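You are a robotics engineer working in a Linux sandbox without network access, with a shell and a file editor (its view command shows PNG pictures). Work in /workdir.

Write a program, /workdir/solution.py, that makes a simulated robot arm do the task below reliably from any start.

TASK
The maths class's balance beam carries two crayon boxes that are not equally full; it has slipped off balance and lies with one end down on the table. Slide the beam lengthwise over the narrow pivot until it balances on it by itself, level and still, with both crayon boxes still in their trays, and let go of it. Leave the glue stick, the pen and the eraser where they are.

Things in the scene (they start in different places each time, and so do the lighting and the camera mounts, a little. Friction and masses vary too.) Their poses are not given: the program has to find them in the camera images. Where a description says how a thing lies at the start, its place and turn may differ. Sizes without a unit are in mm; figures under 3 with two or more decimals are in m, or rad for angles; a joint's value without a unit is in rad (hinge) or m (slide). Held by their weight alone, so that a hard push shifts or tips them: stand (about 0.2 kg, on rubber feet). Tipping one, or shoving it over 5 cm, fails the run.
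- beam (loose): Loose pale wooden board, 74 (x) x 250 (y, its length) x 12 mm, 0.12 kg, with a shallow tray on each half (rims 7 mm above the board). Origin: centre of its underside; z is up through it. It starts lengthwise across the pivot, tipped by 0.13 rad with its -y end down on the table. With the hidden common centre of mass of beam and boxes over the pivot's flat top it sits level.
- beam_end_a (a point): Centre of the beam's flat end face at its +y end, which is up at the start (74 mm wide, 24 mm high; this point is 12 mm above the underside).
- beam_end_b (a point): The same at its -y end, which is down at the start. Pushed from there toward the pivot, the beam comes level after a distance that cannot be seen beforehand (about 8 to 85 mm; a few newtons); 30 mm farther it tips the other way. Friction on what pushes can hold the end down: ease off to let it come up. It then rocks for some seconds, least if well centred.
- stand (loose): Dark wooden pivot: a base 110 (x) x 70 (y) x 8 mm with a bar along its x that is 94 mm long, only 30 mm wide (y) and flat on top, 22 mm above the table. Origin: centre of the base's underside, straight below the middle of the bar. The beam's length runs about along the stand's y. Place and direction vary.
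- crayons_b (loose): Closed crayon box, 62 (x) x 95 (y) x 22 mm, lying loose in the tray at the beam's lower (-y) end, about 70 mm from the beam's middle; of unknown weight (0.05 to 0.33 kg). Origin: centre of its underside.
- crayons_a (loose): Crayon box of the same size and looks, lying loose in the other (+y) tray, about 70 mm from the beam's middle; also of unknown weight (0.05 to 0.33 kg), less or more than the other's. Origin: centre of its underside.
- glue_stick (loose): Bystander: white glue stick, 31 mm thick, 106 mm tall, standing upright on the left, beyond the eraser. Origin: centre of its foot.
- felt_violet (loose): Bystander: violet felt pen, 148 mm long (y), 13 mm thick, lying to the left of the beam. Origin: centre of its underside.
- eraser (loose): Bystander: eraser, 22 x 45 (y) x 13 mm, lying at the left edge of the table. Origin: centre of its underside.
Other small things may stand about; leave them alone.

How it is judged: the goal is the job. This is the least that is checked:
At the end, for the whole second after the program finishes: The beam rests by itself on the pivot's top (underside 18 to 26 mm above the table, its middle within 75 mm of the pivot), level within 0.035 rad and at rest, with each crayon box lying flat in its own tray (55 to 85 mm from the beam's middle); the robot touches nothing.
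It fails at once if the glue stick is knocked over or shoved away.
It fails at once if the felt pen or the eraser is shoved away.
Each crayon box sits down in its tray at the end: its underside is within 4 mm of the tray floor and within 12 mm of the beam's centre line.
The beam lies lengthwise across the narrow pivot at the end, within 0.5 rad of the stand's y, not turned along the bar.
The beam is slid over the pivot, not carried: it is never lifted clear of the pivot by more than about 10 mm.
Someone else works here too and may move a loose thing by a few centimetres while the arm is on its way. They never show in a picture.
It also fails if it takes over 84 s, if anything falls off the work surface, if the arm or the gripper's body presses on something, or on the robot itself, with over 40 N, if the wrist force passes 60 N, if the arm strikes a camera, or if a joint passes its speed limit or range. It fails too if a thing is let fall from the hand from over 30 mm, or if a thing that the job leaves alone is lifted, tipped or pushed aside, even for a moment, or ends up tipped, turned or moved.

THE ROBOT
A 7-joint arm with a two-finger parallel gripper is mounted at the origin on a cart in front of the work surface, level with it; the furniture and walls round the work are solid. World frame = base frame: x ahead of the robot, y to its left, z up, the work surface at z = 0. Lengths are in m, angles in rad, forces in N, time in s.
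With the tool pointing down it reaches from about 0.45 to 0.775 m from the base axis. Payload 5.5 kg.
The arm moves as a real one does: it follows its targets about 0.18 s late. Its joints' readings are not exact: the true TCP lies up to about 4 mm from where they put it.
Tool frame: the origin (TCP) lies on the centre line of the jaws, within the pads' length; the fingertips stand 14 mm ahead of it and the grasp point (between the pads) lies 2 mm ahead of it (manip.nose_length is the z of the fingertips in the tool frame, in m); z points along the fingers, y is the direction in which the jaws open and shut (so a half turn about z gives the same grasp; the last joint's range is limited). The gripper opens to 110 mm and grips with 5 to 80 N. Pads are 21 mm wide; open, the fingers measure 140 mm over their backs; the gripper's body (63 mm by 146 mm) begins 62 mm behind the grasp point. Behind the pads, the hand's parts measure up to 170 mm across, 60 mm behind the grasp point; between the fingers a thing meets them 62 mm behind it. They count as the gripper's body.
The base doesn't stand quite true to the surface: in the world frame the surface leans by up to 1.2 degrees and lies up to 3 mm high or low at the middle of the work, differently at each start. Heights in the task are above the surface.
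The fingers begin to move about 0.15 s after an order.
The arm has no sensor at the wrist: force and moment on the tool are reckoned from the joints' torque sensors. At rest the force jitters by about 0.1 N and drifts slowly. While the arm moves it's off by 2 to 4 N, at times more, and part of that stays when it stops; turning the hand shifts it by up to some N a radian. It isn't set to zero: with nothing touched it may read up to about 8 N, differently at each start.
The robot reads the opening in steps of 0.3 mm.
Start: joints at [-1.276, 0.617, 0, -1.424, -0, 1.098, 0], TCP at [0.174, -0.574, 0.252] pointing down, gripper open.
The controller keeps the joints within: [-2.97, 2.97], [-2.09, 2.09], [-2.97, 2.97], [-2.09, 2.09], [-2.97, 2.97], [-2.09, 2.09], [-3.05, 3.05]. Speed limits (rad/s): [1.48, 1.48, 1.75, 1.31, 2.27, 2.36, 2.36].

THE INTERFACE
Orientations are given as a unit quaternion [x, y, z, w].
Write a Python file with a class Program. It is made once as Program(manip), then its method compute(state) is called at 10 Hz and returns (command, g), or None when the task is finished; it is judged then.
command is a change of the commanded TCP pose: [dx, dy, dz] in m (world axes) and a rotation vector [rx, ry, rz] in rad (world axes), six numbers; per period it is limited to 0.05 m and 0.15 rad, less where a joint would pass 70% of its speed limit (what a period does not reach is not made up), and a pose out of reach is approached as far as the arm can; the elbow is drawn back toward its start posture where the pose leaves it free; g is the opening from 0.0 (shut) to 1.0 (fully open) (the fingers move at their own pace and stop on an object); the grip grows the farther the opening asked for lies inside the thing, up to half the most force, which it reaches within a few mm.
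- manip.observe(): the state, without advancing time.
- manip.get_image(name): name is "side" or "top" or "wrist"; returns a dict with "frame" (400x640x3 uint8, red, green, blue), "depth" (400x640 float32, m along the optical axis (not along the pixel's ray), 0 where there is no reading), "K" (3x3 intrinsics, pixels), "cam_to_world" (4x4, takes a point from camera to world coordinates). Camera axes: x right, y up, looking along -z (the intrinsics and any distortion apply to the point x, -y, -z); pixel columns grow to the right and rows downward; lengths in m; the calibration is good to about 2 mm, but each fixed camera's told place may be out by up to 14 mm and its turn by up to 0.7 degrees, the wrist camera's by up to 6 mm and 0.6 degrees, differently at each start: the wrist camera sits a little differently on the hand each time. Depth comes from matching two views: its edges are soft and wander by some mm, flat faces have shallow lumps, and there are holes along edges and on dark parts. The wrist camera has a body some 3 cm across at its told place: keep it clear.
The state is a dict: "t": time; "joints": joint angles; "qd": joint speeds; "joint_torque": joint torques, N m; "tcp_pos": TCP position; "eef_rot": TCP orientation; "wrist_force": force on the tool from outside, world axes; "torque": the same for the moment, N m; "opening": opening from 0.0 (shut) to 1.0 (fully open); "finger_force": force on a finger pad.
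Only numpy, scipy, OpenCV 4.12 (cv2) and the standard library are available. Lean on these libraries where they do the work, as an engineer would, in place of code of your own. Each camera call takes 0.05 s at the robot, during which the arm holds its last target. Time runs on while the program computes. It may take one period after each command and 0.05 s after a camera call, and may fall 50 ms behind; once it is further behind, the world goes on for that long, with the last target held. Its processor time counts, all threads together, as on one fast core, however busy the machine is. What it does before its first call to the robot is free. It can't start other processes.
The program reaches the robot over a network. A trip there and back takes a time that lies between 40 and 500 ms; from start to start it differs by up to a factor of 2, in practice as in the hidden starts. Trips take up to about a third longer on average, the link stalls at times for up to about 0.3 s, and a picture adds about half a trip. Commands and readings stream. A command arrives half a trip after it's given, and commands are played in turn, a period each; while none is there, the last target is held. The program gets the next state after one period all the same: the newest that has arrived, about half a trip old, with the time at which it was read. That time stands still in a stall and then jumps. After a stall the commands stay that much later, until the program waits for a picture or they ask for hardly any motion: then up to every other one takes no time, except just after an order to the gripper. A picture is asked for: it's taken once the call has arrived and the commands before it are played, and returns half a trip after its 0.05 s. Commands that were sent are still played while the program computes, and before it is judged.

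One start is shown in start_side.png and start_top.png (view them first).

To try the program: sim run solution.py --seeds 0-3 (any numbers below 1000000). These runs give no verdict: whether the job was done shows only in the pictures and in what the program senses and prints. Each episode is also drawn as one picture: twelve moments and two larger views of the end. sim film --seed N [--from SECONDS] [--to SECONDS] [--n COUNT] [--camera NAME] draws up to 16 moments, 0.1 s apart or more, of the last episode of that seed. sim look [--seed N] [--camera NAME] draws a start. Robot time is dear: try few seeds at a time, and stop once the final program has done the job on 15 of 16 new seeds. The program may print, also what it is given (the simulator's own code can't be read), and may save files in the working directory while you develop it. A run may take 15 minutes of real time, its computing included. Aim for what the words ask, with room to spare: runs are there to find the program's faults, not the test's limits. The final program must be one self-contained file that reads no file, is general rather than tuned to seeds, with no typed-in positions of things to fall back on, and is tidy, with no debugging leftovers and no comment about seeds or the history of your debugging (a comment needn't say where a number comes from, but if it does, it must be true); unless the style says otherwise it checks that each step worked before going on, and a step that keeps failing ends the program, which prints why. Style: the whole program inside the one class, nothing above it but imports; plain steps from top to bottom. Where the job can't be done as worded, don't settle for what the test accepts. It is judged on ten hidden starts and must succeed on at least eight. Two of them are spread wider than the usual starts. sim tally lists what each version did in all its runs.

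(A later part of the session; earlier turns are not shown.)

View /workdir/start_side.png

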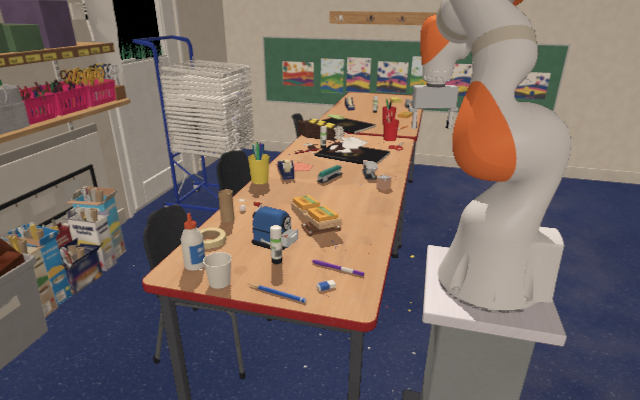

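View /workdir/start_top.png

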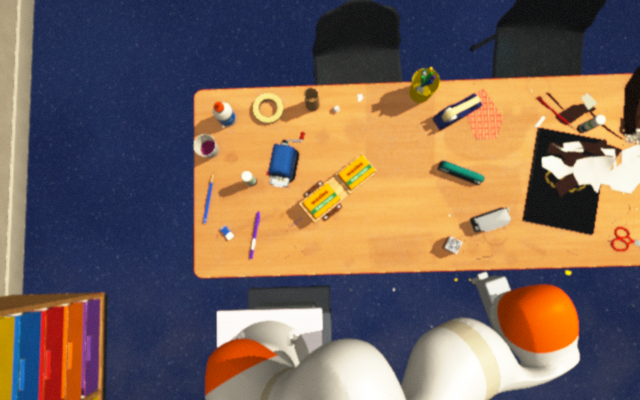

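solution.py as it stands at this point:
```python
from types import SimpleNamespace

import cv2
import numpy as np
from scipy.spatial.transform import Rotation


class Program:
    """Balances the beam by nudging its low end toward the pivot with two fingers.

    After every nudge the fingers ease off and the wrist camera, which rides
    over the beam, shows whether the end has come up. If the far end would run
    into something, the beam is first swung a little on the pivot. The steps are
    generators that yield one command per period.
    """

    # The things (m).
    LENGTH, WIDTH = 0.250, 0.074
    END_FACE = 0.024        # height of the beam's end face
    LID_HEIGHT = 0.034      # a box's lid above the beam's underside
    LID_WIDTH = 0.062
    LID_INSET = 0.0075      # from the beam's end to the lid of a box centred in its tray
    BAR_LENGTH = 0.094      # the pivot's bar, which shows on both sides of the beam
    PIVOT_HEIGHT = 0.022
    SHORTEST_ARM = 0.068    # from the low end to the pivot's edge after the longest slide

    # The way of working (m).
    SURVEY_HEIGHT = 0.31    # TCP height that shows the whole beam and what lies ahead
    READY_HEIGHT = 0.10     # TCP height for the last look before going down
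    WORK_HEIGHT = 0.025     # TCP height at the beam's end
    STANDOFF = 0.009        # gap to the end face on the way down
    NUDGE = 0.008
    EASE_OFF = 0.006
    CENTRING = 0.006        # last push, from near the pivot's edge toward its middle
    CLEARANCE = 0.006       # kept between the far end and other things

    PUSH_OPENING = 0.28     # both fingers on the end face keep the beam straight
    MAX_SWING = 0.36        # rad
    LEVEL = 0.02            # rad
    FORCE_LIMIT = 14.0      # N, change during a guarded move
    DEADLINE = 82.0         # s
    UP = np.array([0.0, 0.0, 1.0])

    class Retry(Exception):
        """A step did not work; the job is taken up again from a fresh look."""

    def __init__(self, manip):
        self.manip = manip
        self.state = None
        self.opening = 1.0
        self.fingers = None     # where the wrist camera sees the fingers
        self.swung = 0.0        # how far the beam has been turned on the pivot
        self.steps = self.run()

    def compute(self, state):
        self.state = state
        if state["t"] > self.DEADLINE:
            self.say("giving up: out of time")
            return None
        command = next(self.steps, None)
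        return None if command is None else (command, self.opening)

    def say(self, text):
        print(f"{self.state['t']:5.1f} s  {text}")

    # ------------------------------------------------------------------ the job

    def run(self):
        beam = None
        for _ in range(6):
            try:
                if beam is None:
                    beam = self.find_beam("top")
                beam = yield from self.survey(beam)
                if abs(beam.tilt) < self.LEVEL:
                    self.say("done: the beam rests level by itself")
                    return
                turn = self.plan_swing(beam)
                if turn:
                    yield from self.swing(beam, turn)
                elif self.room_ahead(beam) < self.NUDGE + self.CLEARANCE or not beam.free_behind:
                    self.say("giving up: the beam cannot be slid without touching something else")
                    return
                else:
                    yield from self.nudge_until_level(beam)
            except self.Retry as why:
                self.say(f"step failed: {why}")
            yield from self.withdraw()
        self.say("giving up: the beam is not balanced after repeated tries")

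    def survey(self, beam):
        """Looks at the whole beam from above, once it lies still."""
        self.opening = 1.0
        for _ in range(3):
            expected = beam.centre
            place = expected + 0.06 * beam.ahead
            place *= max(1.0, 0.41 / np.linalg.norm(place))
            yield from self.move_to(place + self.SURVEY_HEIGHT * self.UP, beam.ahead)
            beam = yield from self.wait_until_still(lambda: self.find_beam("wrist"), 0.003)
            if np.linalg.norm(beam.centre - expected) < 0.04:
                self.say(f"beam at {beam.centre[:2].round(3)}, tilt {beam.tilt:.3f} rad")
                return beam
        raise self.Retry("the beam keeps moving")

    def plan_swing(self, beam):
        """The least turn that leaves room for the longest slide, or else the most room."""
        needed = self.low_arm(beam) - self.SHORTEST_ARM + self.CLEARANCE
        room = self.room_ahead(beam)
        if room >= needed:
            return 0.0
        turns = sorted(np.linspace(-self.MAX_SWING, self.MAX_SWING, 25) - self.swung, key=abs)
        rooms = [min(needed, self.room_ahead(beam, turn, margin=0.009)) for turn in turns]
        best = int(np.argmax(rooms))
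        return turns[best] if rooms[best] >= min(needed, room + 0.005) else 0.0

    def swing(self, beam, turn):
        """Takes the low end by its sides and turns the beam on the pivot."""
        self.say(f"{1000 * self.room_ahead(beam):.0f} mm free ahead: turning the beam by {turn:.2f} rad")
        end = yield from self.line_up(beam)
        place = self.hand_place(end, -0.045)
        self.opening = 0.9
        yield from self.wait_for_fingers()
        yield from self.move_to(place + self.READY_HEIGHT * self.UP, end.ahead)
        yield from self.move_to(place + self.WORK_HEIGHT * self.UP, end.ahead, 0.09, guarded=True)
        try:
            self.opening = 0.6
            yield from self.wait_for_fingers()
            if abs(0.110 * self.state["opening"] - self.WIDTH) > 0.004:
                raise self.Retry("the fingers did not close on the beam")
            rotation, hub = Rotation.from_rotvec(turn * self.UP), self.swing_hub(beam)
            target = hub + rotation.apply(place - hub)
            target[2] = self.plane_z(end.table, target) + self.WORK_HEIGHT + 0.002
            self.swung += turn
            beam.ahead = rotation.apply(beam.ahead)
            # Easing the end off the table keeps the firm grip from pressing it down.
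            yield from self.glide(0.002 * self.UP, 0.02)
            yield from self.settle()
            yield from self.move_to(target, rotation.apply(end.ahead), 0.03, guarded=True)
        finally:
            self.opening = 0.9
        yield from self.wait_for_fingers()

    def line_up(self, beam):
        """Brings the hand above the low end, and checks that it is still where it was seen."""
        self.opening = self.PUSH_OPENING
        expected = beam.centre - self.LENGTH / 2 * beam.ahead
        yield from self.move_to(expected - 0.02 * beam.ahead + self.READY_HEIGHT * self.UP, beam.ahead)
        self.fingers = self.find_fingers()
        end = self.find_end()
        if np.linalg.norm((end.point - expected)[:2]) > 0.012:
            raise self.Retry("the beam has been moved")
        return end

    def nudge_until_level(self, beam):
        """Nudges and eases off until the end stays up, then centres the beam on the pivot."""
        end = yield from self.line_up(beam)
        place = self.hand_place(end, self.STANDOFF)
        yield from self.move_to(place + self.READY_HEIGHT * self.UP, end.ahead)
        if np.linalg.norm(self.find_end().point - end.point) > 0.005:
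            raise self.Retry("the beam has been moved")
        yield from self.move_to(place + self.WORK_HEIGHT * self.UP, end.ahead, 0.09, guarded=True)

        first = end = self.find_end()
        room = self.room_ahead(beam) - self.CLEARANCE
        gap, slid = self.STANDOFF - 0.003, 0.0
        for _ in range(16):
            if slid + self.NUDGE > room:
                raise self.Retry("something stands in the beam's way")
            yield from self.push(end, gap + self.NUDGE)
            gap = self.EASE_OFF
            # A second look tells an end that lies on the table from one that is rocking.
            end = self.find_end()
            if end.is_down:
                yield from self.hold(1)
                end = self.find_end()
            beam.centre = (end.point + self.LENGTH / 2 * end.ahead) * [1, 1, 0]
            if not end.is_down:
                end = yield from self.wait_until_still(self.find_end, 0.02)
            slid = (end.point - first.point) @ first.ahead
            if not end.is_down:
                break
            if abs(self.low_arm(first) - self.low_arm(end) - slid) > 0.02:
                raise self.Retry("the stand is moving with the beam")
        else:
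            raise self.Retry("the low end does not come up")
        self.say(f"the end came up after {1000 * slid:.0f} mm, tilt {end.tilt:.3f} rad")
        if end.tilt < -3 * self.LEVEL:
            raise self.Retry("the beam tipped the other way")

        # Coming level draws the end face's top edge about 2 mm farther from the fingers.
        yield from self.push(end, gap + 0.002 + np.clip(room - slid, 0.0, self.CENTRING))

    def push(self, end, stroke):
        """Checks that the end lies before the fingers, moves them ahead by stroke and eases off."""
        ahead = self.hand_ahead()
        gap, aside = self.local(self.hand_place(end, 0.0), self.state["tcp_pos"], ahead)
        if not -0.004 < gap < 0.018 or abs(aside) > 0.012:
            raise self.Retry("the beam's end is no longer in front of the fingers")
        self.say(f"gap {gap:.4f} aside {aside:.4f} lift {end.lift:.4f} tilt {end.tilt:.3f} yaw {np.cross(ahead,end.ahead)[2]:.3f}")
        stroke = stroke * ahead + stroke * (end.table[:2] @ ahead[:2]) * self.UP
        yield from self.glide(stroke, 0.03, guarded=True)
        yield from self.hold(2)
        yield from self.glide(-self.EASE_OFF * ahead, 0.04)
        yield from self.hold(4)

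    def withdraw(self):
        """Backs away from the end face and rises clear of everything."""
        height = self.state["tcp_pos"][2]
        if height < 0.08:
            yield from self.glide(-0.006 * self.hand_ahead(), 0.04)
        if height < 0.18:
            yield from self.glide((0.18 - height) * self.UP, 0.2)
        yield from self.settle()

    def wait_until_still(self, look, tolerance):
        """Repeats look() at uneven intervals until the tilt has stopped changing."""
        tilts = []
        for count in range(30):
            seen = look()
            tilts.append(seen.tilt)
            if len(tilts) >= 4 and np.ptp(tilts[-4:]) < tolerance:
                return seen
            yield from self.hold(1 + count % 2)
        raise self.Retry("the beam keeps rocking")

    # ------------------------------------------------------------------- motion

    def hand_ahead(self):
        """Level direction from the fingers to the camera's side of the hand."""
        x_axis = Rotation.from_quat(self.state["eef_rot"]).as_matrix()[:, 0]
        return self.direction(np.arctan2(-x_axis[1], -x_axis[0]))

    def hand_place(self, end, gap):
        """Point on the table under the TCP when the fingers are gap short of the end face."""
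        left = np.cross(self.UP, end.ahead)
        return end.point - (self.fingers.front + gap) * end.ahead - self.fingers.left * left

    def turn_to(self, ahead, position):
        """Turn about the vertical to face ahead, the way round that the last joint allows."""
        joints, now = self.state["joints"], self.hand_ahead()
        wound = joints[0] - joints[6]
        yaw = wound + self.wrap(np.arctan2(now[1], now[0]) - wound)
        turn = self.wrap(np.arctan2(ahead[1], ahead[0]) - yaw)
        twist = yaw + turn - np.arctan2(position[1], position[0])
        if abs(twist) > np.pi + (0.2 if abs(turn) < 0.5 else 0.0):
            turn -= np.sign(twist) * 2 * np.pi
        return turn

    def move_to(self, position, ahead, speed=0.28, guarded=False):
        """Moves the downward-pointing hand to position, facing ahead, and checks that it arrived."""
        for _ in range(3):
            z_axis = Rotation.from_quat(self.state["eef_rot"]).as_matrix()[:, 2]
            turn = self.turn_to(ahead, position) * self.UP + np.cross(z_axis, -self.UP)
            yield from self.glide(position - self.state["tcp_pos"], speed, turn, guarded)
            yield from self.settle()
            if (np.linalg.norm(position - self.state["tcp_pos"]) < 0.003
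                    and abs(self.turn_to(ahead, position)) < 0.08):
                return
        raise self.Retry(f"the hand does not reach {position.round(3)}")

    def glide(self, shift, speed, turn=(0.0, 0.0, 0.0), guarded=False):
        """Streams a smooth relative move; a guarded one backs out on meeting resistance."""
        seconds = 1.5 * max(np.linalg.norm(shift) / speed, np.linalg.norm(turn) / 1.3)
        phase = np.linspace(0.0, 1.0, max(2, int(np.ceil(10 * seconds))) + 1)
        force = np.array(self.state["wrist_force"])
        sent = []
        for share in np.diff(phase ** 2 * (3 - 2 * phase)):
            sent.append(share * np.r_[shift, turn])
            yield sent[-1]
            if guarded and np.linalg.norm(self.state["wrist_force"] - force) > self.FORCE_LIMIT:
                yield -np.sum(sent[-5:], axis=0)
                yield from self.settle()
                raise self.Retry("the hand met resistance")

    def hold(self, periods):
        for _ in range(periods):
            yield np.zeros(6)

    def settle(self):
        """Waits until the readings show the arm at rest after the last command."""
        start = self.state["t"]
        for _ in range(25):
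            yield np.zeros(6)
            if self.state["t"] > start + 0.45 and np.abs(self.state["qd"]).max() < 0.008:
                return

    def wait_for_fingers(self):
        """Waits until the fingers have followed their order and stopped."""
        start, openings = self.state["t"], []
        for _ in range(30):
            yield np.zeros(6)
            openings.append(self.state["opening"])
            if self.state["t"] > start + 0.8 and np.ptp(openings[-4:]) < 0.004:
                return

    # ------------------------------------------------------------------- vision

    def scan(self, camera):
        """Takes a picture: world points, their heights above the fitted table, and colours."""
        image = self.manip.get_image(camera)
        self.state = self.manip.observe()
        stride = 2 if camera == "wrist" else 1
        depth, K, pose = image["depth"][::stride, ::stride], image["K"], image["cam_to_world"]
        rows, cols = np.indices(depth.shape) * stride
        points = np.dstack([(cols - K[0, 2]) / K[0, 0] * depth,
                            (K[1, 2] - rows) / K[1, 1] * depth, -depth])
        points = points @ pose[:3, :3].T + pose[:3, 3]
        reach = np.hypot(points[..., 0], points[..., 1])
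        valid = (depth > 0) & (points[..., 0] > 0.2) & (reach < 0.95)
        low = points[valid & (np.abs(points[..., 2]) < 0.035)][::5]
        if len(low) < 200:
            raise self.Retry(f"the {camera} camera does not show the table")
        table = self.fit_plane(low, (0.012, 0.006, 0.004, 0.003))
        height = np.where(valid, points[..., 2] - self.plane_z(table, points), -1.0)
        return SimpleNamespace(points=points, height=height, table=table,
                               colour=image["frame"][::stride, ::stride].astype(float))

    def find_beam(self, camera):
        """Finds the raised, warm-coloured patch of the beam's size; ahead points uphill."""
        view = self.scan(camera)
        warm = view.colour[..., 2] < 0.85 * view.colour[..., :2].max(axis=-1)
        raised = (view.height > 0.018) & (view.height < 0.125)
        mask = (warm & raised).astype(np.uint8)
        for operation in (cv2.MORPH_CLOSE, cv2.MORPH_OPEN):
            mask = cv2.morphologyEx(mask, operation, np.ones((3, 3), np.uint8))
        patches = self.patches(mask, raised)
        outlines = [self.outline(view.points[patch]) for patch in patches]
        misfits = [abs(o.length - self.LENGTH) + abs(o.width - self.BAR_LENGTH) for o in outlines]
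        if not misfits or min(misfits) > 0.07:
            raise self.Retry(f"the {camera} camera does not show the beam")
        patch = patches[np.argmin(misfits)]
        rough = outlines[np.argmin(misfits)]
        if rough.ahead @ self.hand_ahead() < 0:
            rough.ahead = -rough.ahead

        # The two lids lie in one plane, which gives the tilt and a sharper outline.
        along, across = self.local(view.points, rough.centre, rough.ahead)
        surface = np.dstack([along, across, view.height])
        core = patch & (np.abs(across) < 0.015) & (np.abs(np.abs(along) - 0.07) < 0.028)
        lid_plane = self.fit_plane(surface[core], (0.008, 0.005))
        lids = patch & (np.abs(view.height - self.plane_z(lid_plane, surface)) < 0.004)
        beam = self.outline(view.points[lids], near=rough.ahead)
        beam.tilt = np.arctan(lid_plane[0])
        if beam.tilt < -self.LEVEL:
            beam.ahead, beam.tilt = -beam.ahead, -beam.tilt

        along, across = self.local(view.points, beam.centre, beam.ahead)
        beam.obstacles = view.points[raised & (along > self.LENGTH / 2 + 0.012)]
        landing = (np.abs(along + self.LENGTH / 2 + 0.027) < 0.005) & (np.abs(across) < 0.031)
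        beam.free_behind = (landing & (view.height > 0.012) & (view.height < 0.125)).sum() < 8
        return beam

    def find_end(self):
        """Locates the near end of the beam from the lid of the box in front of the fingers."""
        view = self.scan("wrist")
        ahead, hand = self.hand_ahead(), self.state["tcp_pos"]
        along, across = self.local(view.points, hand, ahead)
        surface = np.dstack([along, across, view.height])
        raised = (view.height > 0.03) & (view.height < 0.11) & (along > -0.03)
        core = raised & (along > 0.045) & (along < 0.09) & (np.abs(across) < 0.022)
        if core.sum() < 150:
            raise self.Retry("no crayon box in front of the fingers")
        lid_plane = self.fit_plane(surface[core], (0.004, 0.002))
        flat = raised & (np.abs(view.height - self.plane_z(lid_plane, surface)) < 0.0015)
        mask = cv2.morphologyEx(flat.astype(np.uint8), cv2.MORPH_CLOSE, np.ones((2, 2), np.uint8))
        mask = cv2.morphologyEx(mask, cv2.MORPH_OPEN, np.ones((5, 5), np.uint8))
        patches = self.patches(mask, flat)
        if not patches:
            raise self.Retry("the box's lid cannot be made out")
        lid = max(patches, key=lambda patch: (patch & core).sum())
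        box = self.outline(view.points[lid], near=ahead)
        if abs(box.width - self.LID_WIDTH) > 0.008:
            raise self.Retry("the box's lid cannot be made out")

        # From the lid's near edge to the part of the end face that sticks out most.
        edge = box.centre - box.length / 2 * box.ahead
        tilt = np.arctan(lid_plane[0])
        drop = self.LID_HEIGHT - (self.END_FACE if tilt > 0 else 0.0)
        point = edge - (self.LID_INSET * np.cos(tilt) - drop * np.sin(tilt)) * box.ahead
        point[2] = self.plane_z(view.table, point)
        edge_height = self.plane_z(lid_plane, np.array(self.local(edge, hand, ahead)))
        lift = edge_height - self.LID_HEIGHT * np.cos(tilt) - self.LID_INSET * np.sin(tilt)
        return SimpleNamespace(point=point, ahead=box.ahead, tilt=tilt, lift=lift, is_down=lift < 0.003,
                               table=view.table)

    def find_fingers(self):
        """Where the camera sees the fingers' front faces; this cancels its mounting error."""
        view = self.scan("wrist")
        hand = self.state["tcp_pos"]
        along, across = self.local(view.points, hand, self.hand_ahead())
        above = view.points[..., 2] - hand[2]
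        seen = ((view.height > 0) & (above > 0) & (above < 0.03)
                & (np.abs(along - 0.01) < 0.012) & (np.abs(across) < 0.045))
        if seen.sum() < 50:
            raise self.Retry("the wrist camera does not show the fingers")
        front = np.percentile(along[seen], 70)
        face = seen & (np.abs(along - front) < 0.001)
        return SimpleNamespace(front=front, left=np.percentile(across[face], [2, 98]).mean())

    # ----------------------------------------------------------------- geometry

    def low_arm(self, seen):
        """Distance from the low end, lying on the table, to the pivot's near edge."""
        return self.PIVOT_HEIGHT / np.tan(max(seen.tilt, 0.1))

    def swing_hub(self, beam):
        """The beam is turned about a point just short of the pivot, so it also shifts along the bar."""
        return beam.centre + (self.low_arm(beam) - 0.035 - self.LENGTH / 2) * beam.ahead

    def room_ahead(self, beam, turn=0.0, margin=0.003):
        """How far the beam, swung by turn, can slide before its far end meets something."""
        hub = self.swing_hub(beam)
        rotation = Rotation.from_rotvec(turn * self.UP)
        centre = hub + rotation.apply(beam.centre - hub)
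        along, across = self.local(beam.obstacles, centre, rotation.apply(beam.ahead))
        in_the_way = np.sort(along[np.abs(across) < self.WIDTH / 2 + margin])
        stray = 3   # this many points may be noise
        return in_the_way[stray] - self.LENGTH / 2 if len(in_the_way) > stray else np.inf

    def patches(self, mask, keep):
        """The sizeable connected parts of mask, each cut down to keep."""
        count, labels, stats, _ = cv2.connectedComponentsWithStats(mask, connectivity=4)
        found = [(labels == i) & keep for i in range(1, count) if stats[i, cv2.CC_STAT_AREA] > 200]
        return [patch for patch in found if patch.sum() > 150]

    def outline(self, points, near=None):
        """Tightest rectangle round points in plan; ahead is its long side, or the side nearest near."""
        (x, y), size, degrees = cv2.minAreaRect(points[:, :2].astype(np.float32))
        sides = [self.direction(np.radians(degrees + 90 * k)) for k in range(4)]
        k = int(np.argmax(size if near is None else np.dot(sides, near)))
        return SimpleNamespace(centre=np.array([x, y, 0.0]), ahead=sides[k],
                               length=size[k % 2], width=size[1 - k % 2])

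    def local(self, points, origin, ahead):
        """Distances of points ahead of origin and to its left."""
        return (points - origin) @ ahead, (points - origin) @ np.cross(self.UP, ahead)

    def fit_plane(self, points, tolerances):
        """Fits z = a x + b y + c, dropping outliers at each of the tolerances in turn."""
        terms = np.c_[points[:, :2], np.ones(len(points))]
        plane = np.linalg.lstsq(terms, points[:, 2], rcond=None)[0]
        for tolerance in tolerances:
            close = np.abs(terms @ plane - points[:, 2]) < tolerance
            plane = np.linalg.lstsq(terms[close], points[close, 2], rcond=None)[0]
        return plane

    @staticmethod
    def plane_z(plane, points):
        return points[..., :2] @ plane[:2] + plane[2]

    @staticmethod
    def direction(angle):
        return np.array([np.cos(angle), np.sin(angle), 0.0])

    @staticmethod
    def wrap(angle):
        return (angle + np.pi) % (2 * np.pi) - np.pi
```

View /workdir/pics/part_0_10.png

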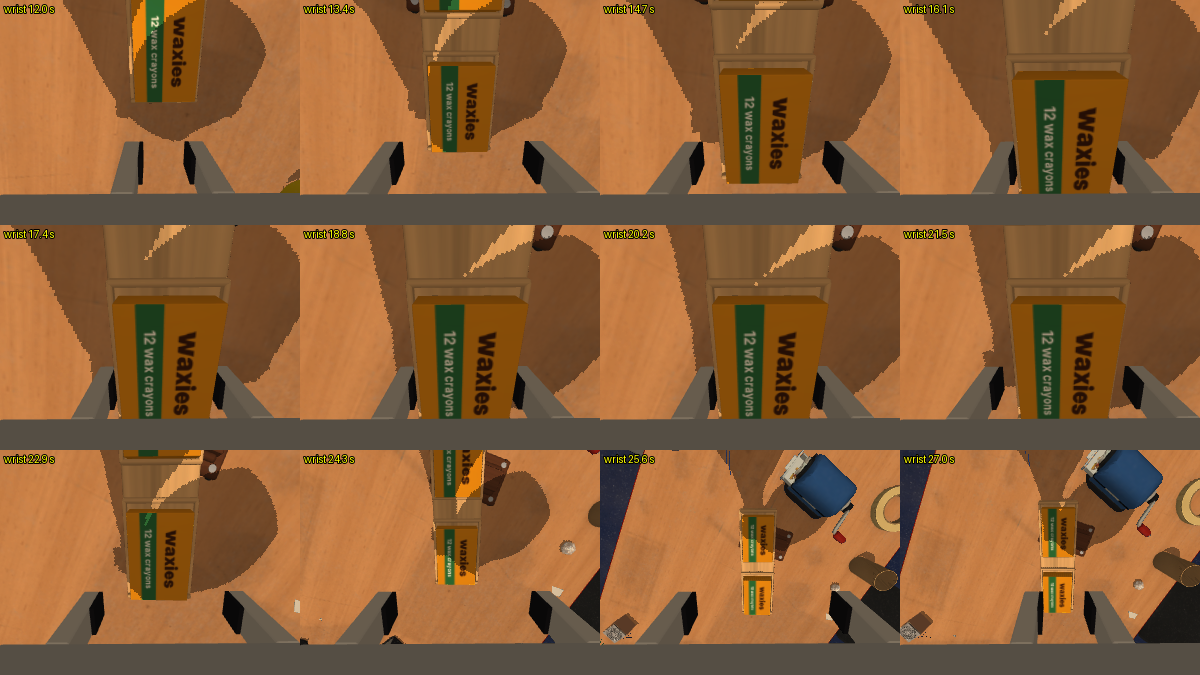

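```bash
cd /workdir; python3 - <<'E'
import re
s=open('solution.py').read()
def rep(a,b):
    global s
    assert a in s,a
    s=s.replace(a,b)
s=re.sub(r'        self.say\(f"gap .*\n','',s)
rep('''                self.say(f"step failed: {why}")
''','''                self.say(f"step failed: {why}")
                yield from self.wait_for_fingers()
''')
rep('''        self.opening = 0.9
        yield from self.wait_for_fingers()
        yield from self.move_to(place + self.READY_HEIGHT * self.UP, end.ahead)
''','''        self.opening = 0.9
        yield from self.move_to(place + self.READY_HEIGHT * self.UP, end.ahead)
        if self.state["opening"] < 0.85:
            yield from self.wait_for_fingers()
''')
rep('''            target[2] = self.plane_z(end.table, target) + self.WORK_HEIGHT + 0.002
''','''            target[2] = self.plane_z(end.table, target)
''')
rep('''            yield from self.settle()
            yield from self.move_to(target, rotation.apply(end.ahead), 0.03, guarded=True)
''','''            yield from self.glide(target - place, 0.03, turn * self.UP, guarded=True)
            yield from self.settle()
''')
rep('''            if np.linalg.norm(beam.centre - expected) < 0.04:
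''','''            whole = abs(beam.length - (self.LENGTH - 2 * self.LID_INSET)) < 0.015
            if whole and np.linalg.norm(beam.centre - expected) < 0.04:
''')
rep('"the beam keeps moving"','"no clear view of the beam with both boxes lying flat on it"')
rep('''        lid_plane = self.fit_plane(surface[core], (0.008, 0.005))
        lids = patch & (np.abs(view.height - self.plane_z(lid_plane, surface)) < 0.004)
''','''        lid_plane = self.fit_plane(surface[core], (0.008, 0.005))
        lids = patch & (np.abs(view.height - self.plane_z(lid_plane, surface)) < 0.004)
        if lids.sum() < 200:
            raise self.Retry(f"the {camera} camera does not show the crayon boxes")
''')
rep('''        edge_height = self''','''
        # Height of the end's lower corner; a beam lying askew on the bar leans a little sideways.
        edge_height = self''')
rep('''        lift = edge_height - self.LID_HEIGHT * np.cos(tilt) - self.LID_INSET * np.sin(tilt)
        return SimpleNamespace(point=point, ahead=box.ahead, tilt=tilt, lift=lift, is_down=lift < 0.003,
                               table=view.table)
''','''        lift = (edge_height - self.LID_HEIGHT * np.cos(tilt) - self.LID_INSET * np.sin(tilt)
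                - abs(lid_plane[1]) * self.WIDTH / 2)
        return SimpleNamespace(point=point, ahead=box.ahead, tilt=tilt, table=view.table,
                               is_down=lift < 0.0025)
''')
rep('''        beam.obstacles =''','''        # What could be in the way of the far end, or of the fingers behind the near one.
        beam.obstacles =''')
rep('''        gap, slid = self.STANDOFF - 0.003, 0.0
''','''        gap, slid = self.STANDOFF - 0.003, 0.0     # the first nudge errs on the short side
''')
open('solution.py','w').write(s)
E
cat > over_tail.py <<'E'

_P = Program
class Program(_P):
    CENTRING = 0.032
    def withdraw(s):
        s.CENTRING = 0.006
        yield from super().withdraw()
E
cat solution.py over_tail.py > dbg.py; sim run dbg.py --seeds 1; sim run solution.py --seeds 35,39,36
```

```text
seed 1: ran (76.74 s, 0.12 s of it while the program computed)
  peaks (forces smoothed over 0.04 s; joint_speed as a share of its limit): {'wrist_N': 2.72, 'joint_speed': 0.56}
  printed:
      6.2 s  beam at [ 0.523 -0.239], tilt 0.134 rad
     21.8 s  the end came up after 28 mm, tilt -0.002 rad
     36.6 s  beam at [ 0.455 -0.196], tilt 0.199 rad
     40.3 s  step failed: the hand does not reach [ 0.323 -0.135  0.1  ]
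     45.1 s  beam at [ 0.454 -0.195], tilt 0.198 rad
     48.8 s  step failed: the hand does not reach [ 0.323 -0.133  0.1  ]
     53.4 s  beam at [ 0.455 -0.196], tilt 0.197 rad
     57.1 s  step failed: the hand does not reach [ 0.324 -0.134  0.1  ]
     61.5 s  beam at [ 0.455 -0.195], tilt 0.198 rad
     65.2 s  step failed: the hand does not reach [ 0.323 -0.134  0.1  ]
     69.7 s  beam at [ 0.454 -0.196], tilt 0.197 rad
     73.4 s  step failed: the hand does not reach [ 0.322 -0.135  0.1  ]
     75.4 s  giving up: the beam is not balanced after repeated tries
seed 1 drawn, picture: /workdir/pics/film_17_1.png
1 run
seed 35: ran (42.81 s, 0.35 s of it while the program computed)
  peaks (forces smoothed over 0.04 s; joint_speed as a share of its limit): {'wrist_N': 1.54, 'joint_speed': 0.69}
  printed:
      6.7 s  beam at [ 0.455 -0.324], tilt 0.134 rad
     33.0 s  the end came up after 60 mm, tilt 0.001 rad
     41.5 s  beam at [ 0.392 -0.297], tilt 0.001 rad
     41.5 s  done: the beam rests level by itself
seed 39: ran (54.93 s, 0.13 s of it while the program computed)
  peaks (forces smoothed over 0.04 s; joint_speed as a share of its limit): {'wrist_N': 3.34, 'joint_speed': 0.5}
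  printed:
      7.6 s  beam at [ 0.576 -0.254], tilt 0.134 rad
      7.6 s  44 mm free ahead: turning the beam by 0.21 rad
     25.0 s  beam at [ 0.577 -0.256], tilt 0.131 rad
     47.0 s  the end came up after 44 mm, tilt 0.000 rad
     53.6 s  beam at [ 0.55 -0.21], tilt 0.000 rad
     53.6 s  done: the beam rests level by itself
seed 36: ran (43.38 s, 0.17 s of it while the program computed)
  peaks (forces smoothed over 0.04 s; joint_speed as a share of its limit): {'wrist_N': 1.49, 'joint_speed': 0.5}
  printed:
      7.8 s  beam at [ 0.48  -0.367], tilt 0.135 rad
     35.5 s  the end came up after 61 mm, tilt -0.002 rad
     42.0 s  beam at [ 0.448 -0.306], tilt -0.001 rad
     42.0 s  done: the beam rests level by itself
seed 35 drawn, picture: /workdir/pics/film_20_35.png
seed 36 drawn, picture: /workdir/pics/film_20_36.png
seed 39 drawn, picture: /workdir/pics/film_20_39.png
3 run
```

View /workdir/pics/film_20_35.png

View /workdir/pics/film_20_36.png

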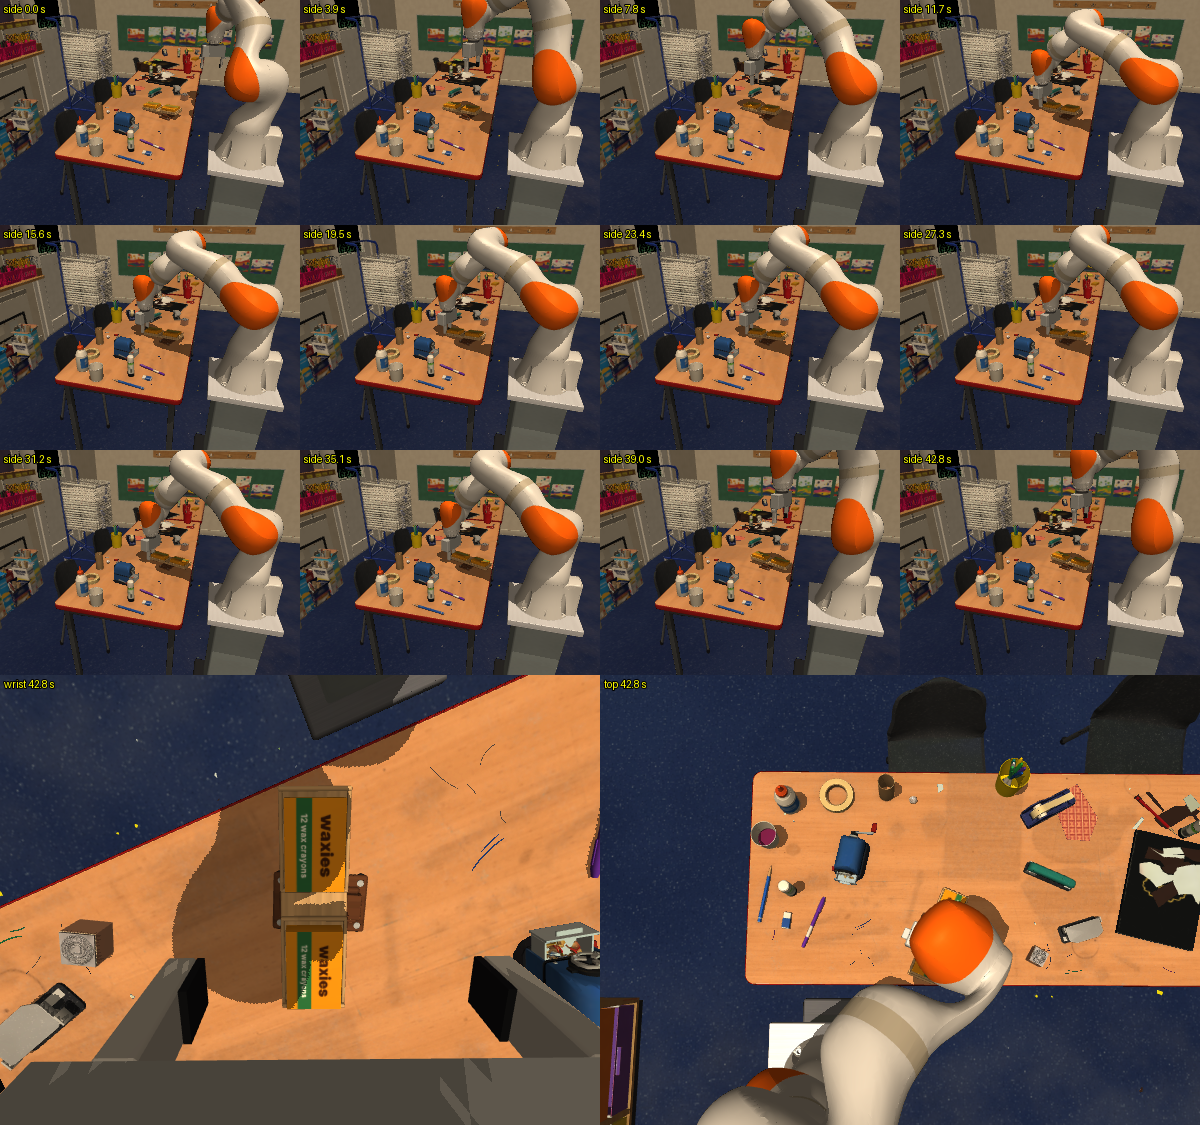

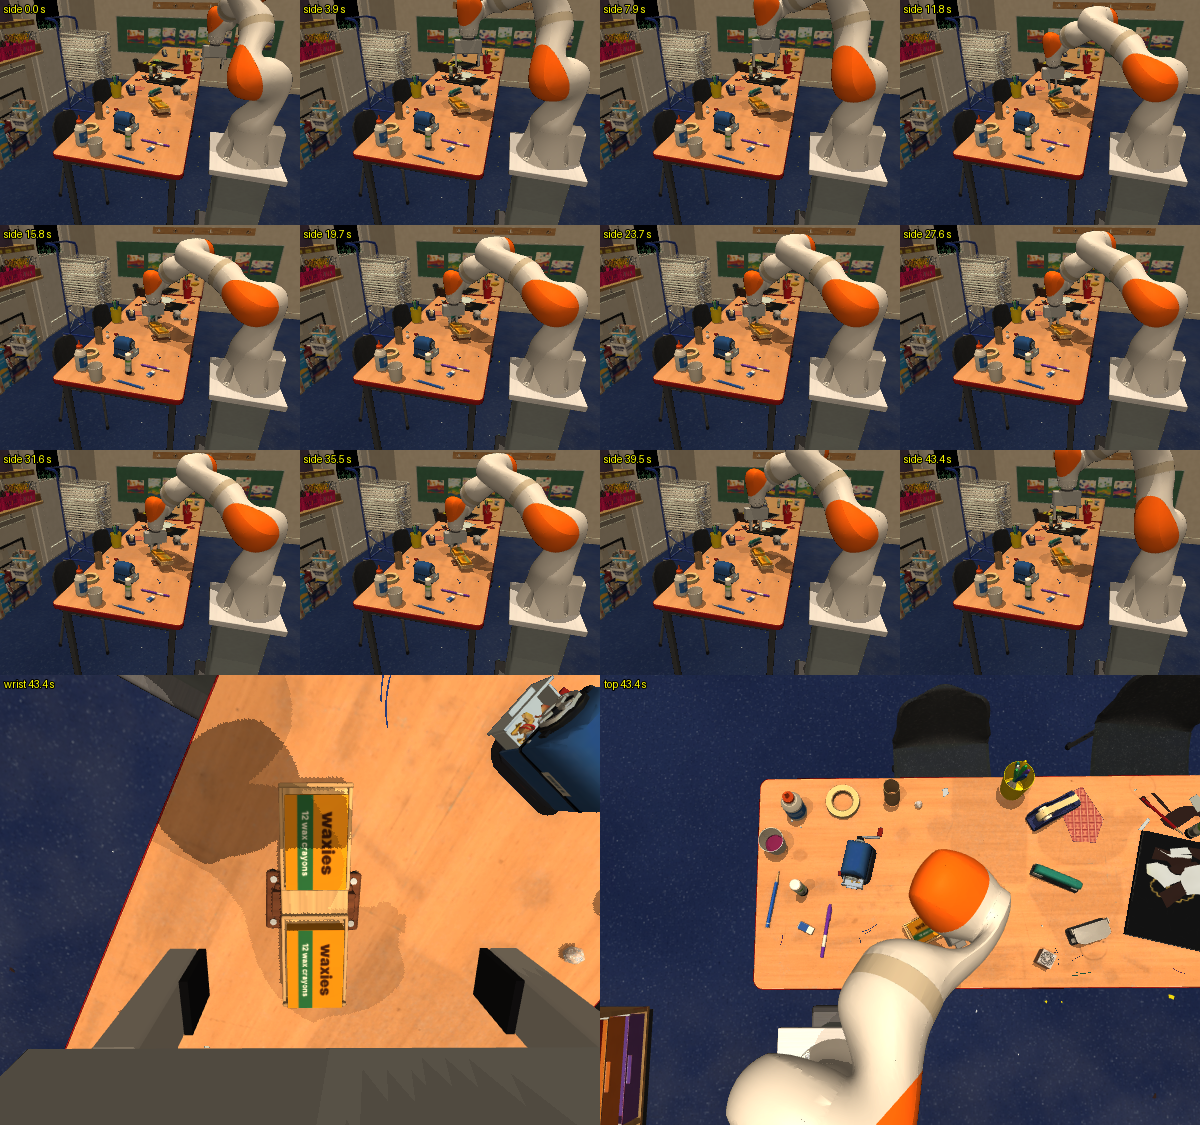

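```bash
cd /workdir; sed -i 's/speed=0.28, guarded/speed=0.23, guarded/' solution.py; cat > tw_tail.py <<'E'

_P = Program
class Program(_P):
    def run(s):
        for tw,r,z in((3.1,.5,.31),(3.14,.7,.1),(3.25,.7,.1),(3.32,.58,.1),(3.32,.41,.31)):
            p=s.direction(-.5)*r+z*s.UP
            try: yield from s.move_to(p,s.direction(tw-.5))
            except s.Retry as e: print(e)
            s.say(f"{tw} {s.state['joints'].round(2)} {s.turn_to(s.direction(tw-.5),p):.3f} {(p-s.state['tcp_pos']).round(4)}")
E
cat solution.py tw_tail.py > dbg.py; sim run dbg.py --seeds 19; cat solution.py over_tail.py > dbg.py; sim run dbg.py --seeds 29
```

```text
seed 19: ran (13.51 s)
  peaks (forces smoothed over 0.04 s; joint_speed as a share of its limit): {'wrist_N': 1.54, 'joint_speed': 0.63}
  printed:
      5.1 s  3.1 [-0.92  0.38  0.54 -1.68 -0.21  1.13 -2.92] 0.000 [0. 0. 0.]
      7.5 s  3.14 [-0.7   1.06  0.4  -1.1  -0.4   1.06 -2.93] -0.000 [ 0.0001 -0.0001 -0.0001]
      8.3 s  3.25 [-0.72  1.07  0.45 -1.1  -0.45  1.07 -3.02] 0.001 [-0.0001  0.0001  0.0001]
      9.7 s  3.32 [-0.82  0.85  0.47 -1.57 -0.47  0.84 -2.99] -0.001 [-0.0001  0.0001 -0.    ]
     12.1 s  3.32 [-1.46  0.28  1.11 -1.94 -0.29  1.09 -3.04] -0.000 [ 0.0001 -0.      0.    ]
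seed 19 drawn, picture: /workdir/pics/film_21_19.png
1 run
seed 29: ran (73.88 s, 0.13 s of it while the program computed)
  peaks (forces smoothed over 0.04 s; joint_speed as a share of its limit): {'wrist_N': 2.4, 'joint_speed': 0.49}
  printed:
      7.5 s  beam at [ 0.499 -0.338], tilt 0.132 rad
     33.2 s  the end came up after 55 mm, tilt 0.004 rad
     48.7 s  beam at [ 0.472 -0.238], tilt 0.162 rad
     64.4 s  the end came up after 24 mm, tilt 0.002 rad
     72.5 s  beam at [ 0.483 -0.271], tilt -0.001 rad
     72.5 s  done: the beam rests level by itself
seed 29 drawn, picture: /workdir/pics/film_22_29.png
1 run
```

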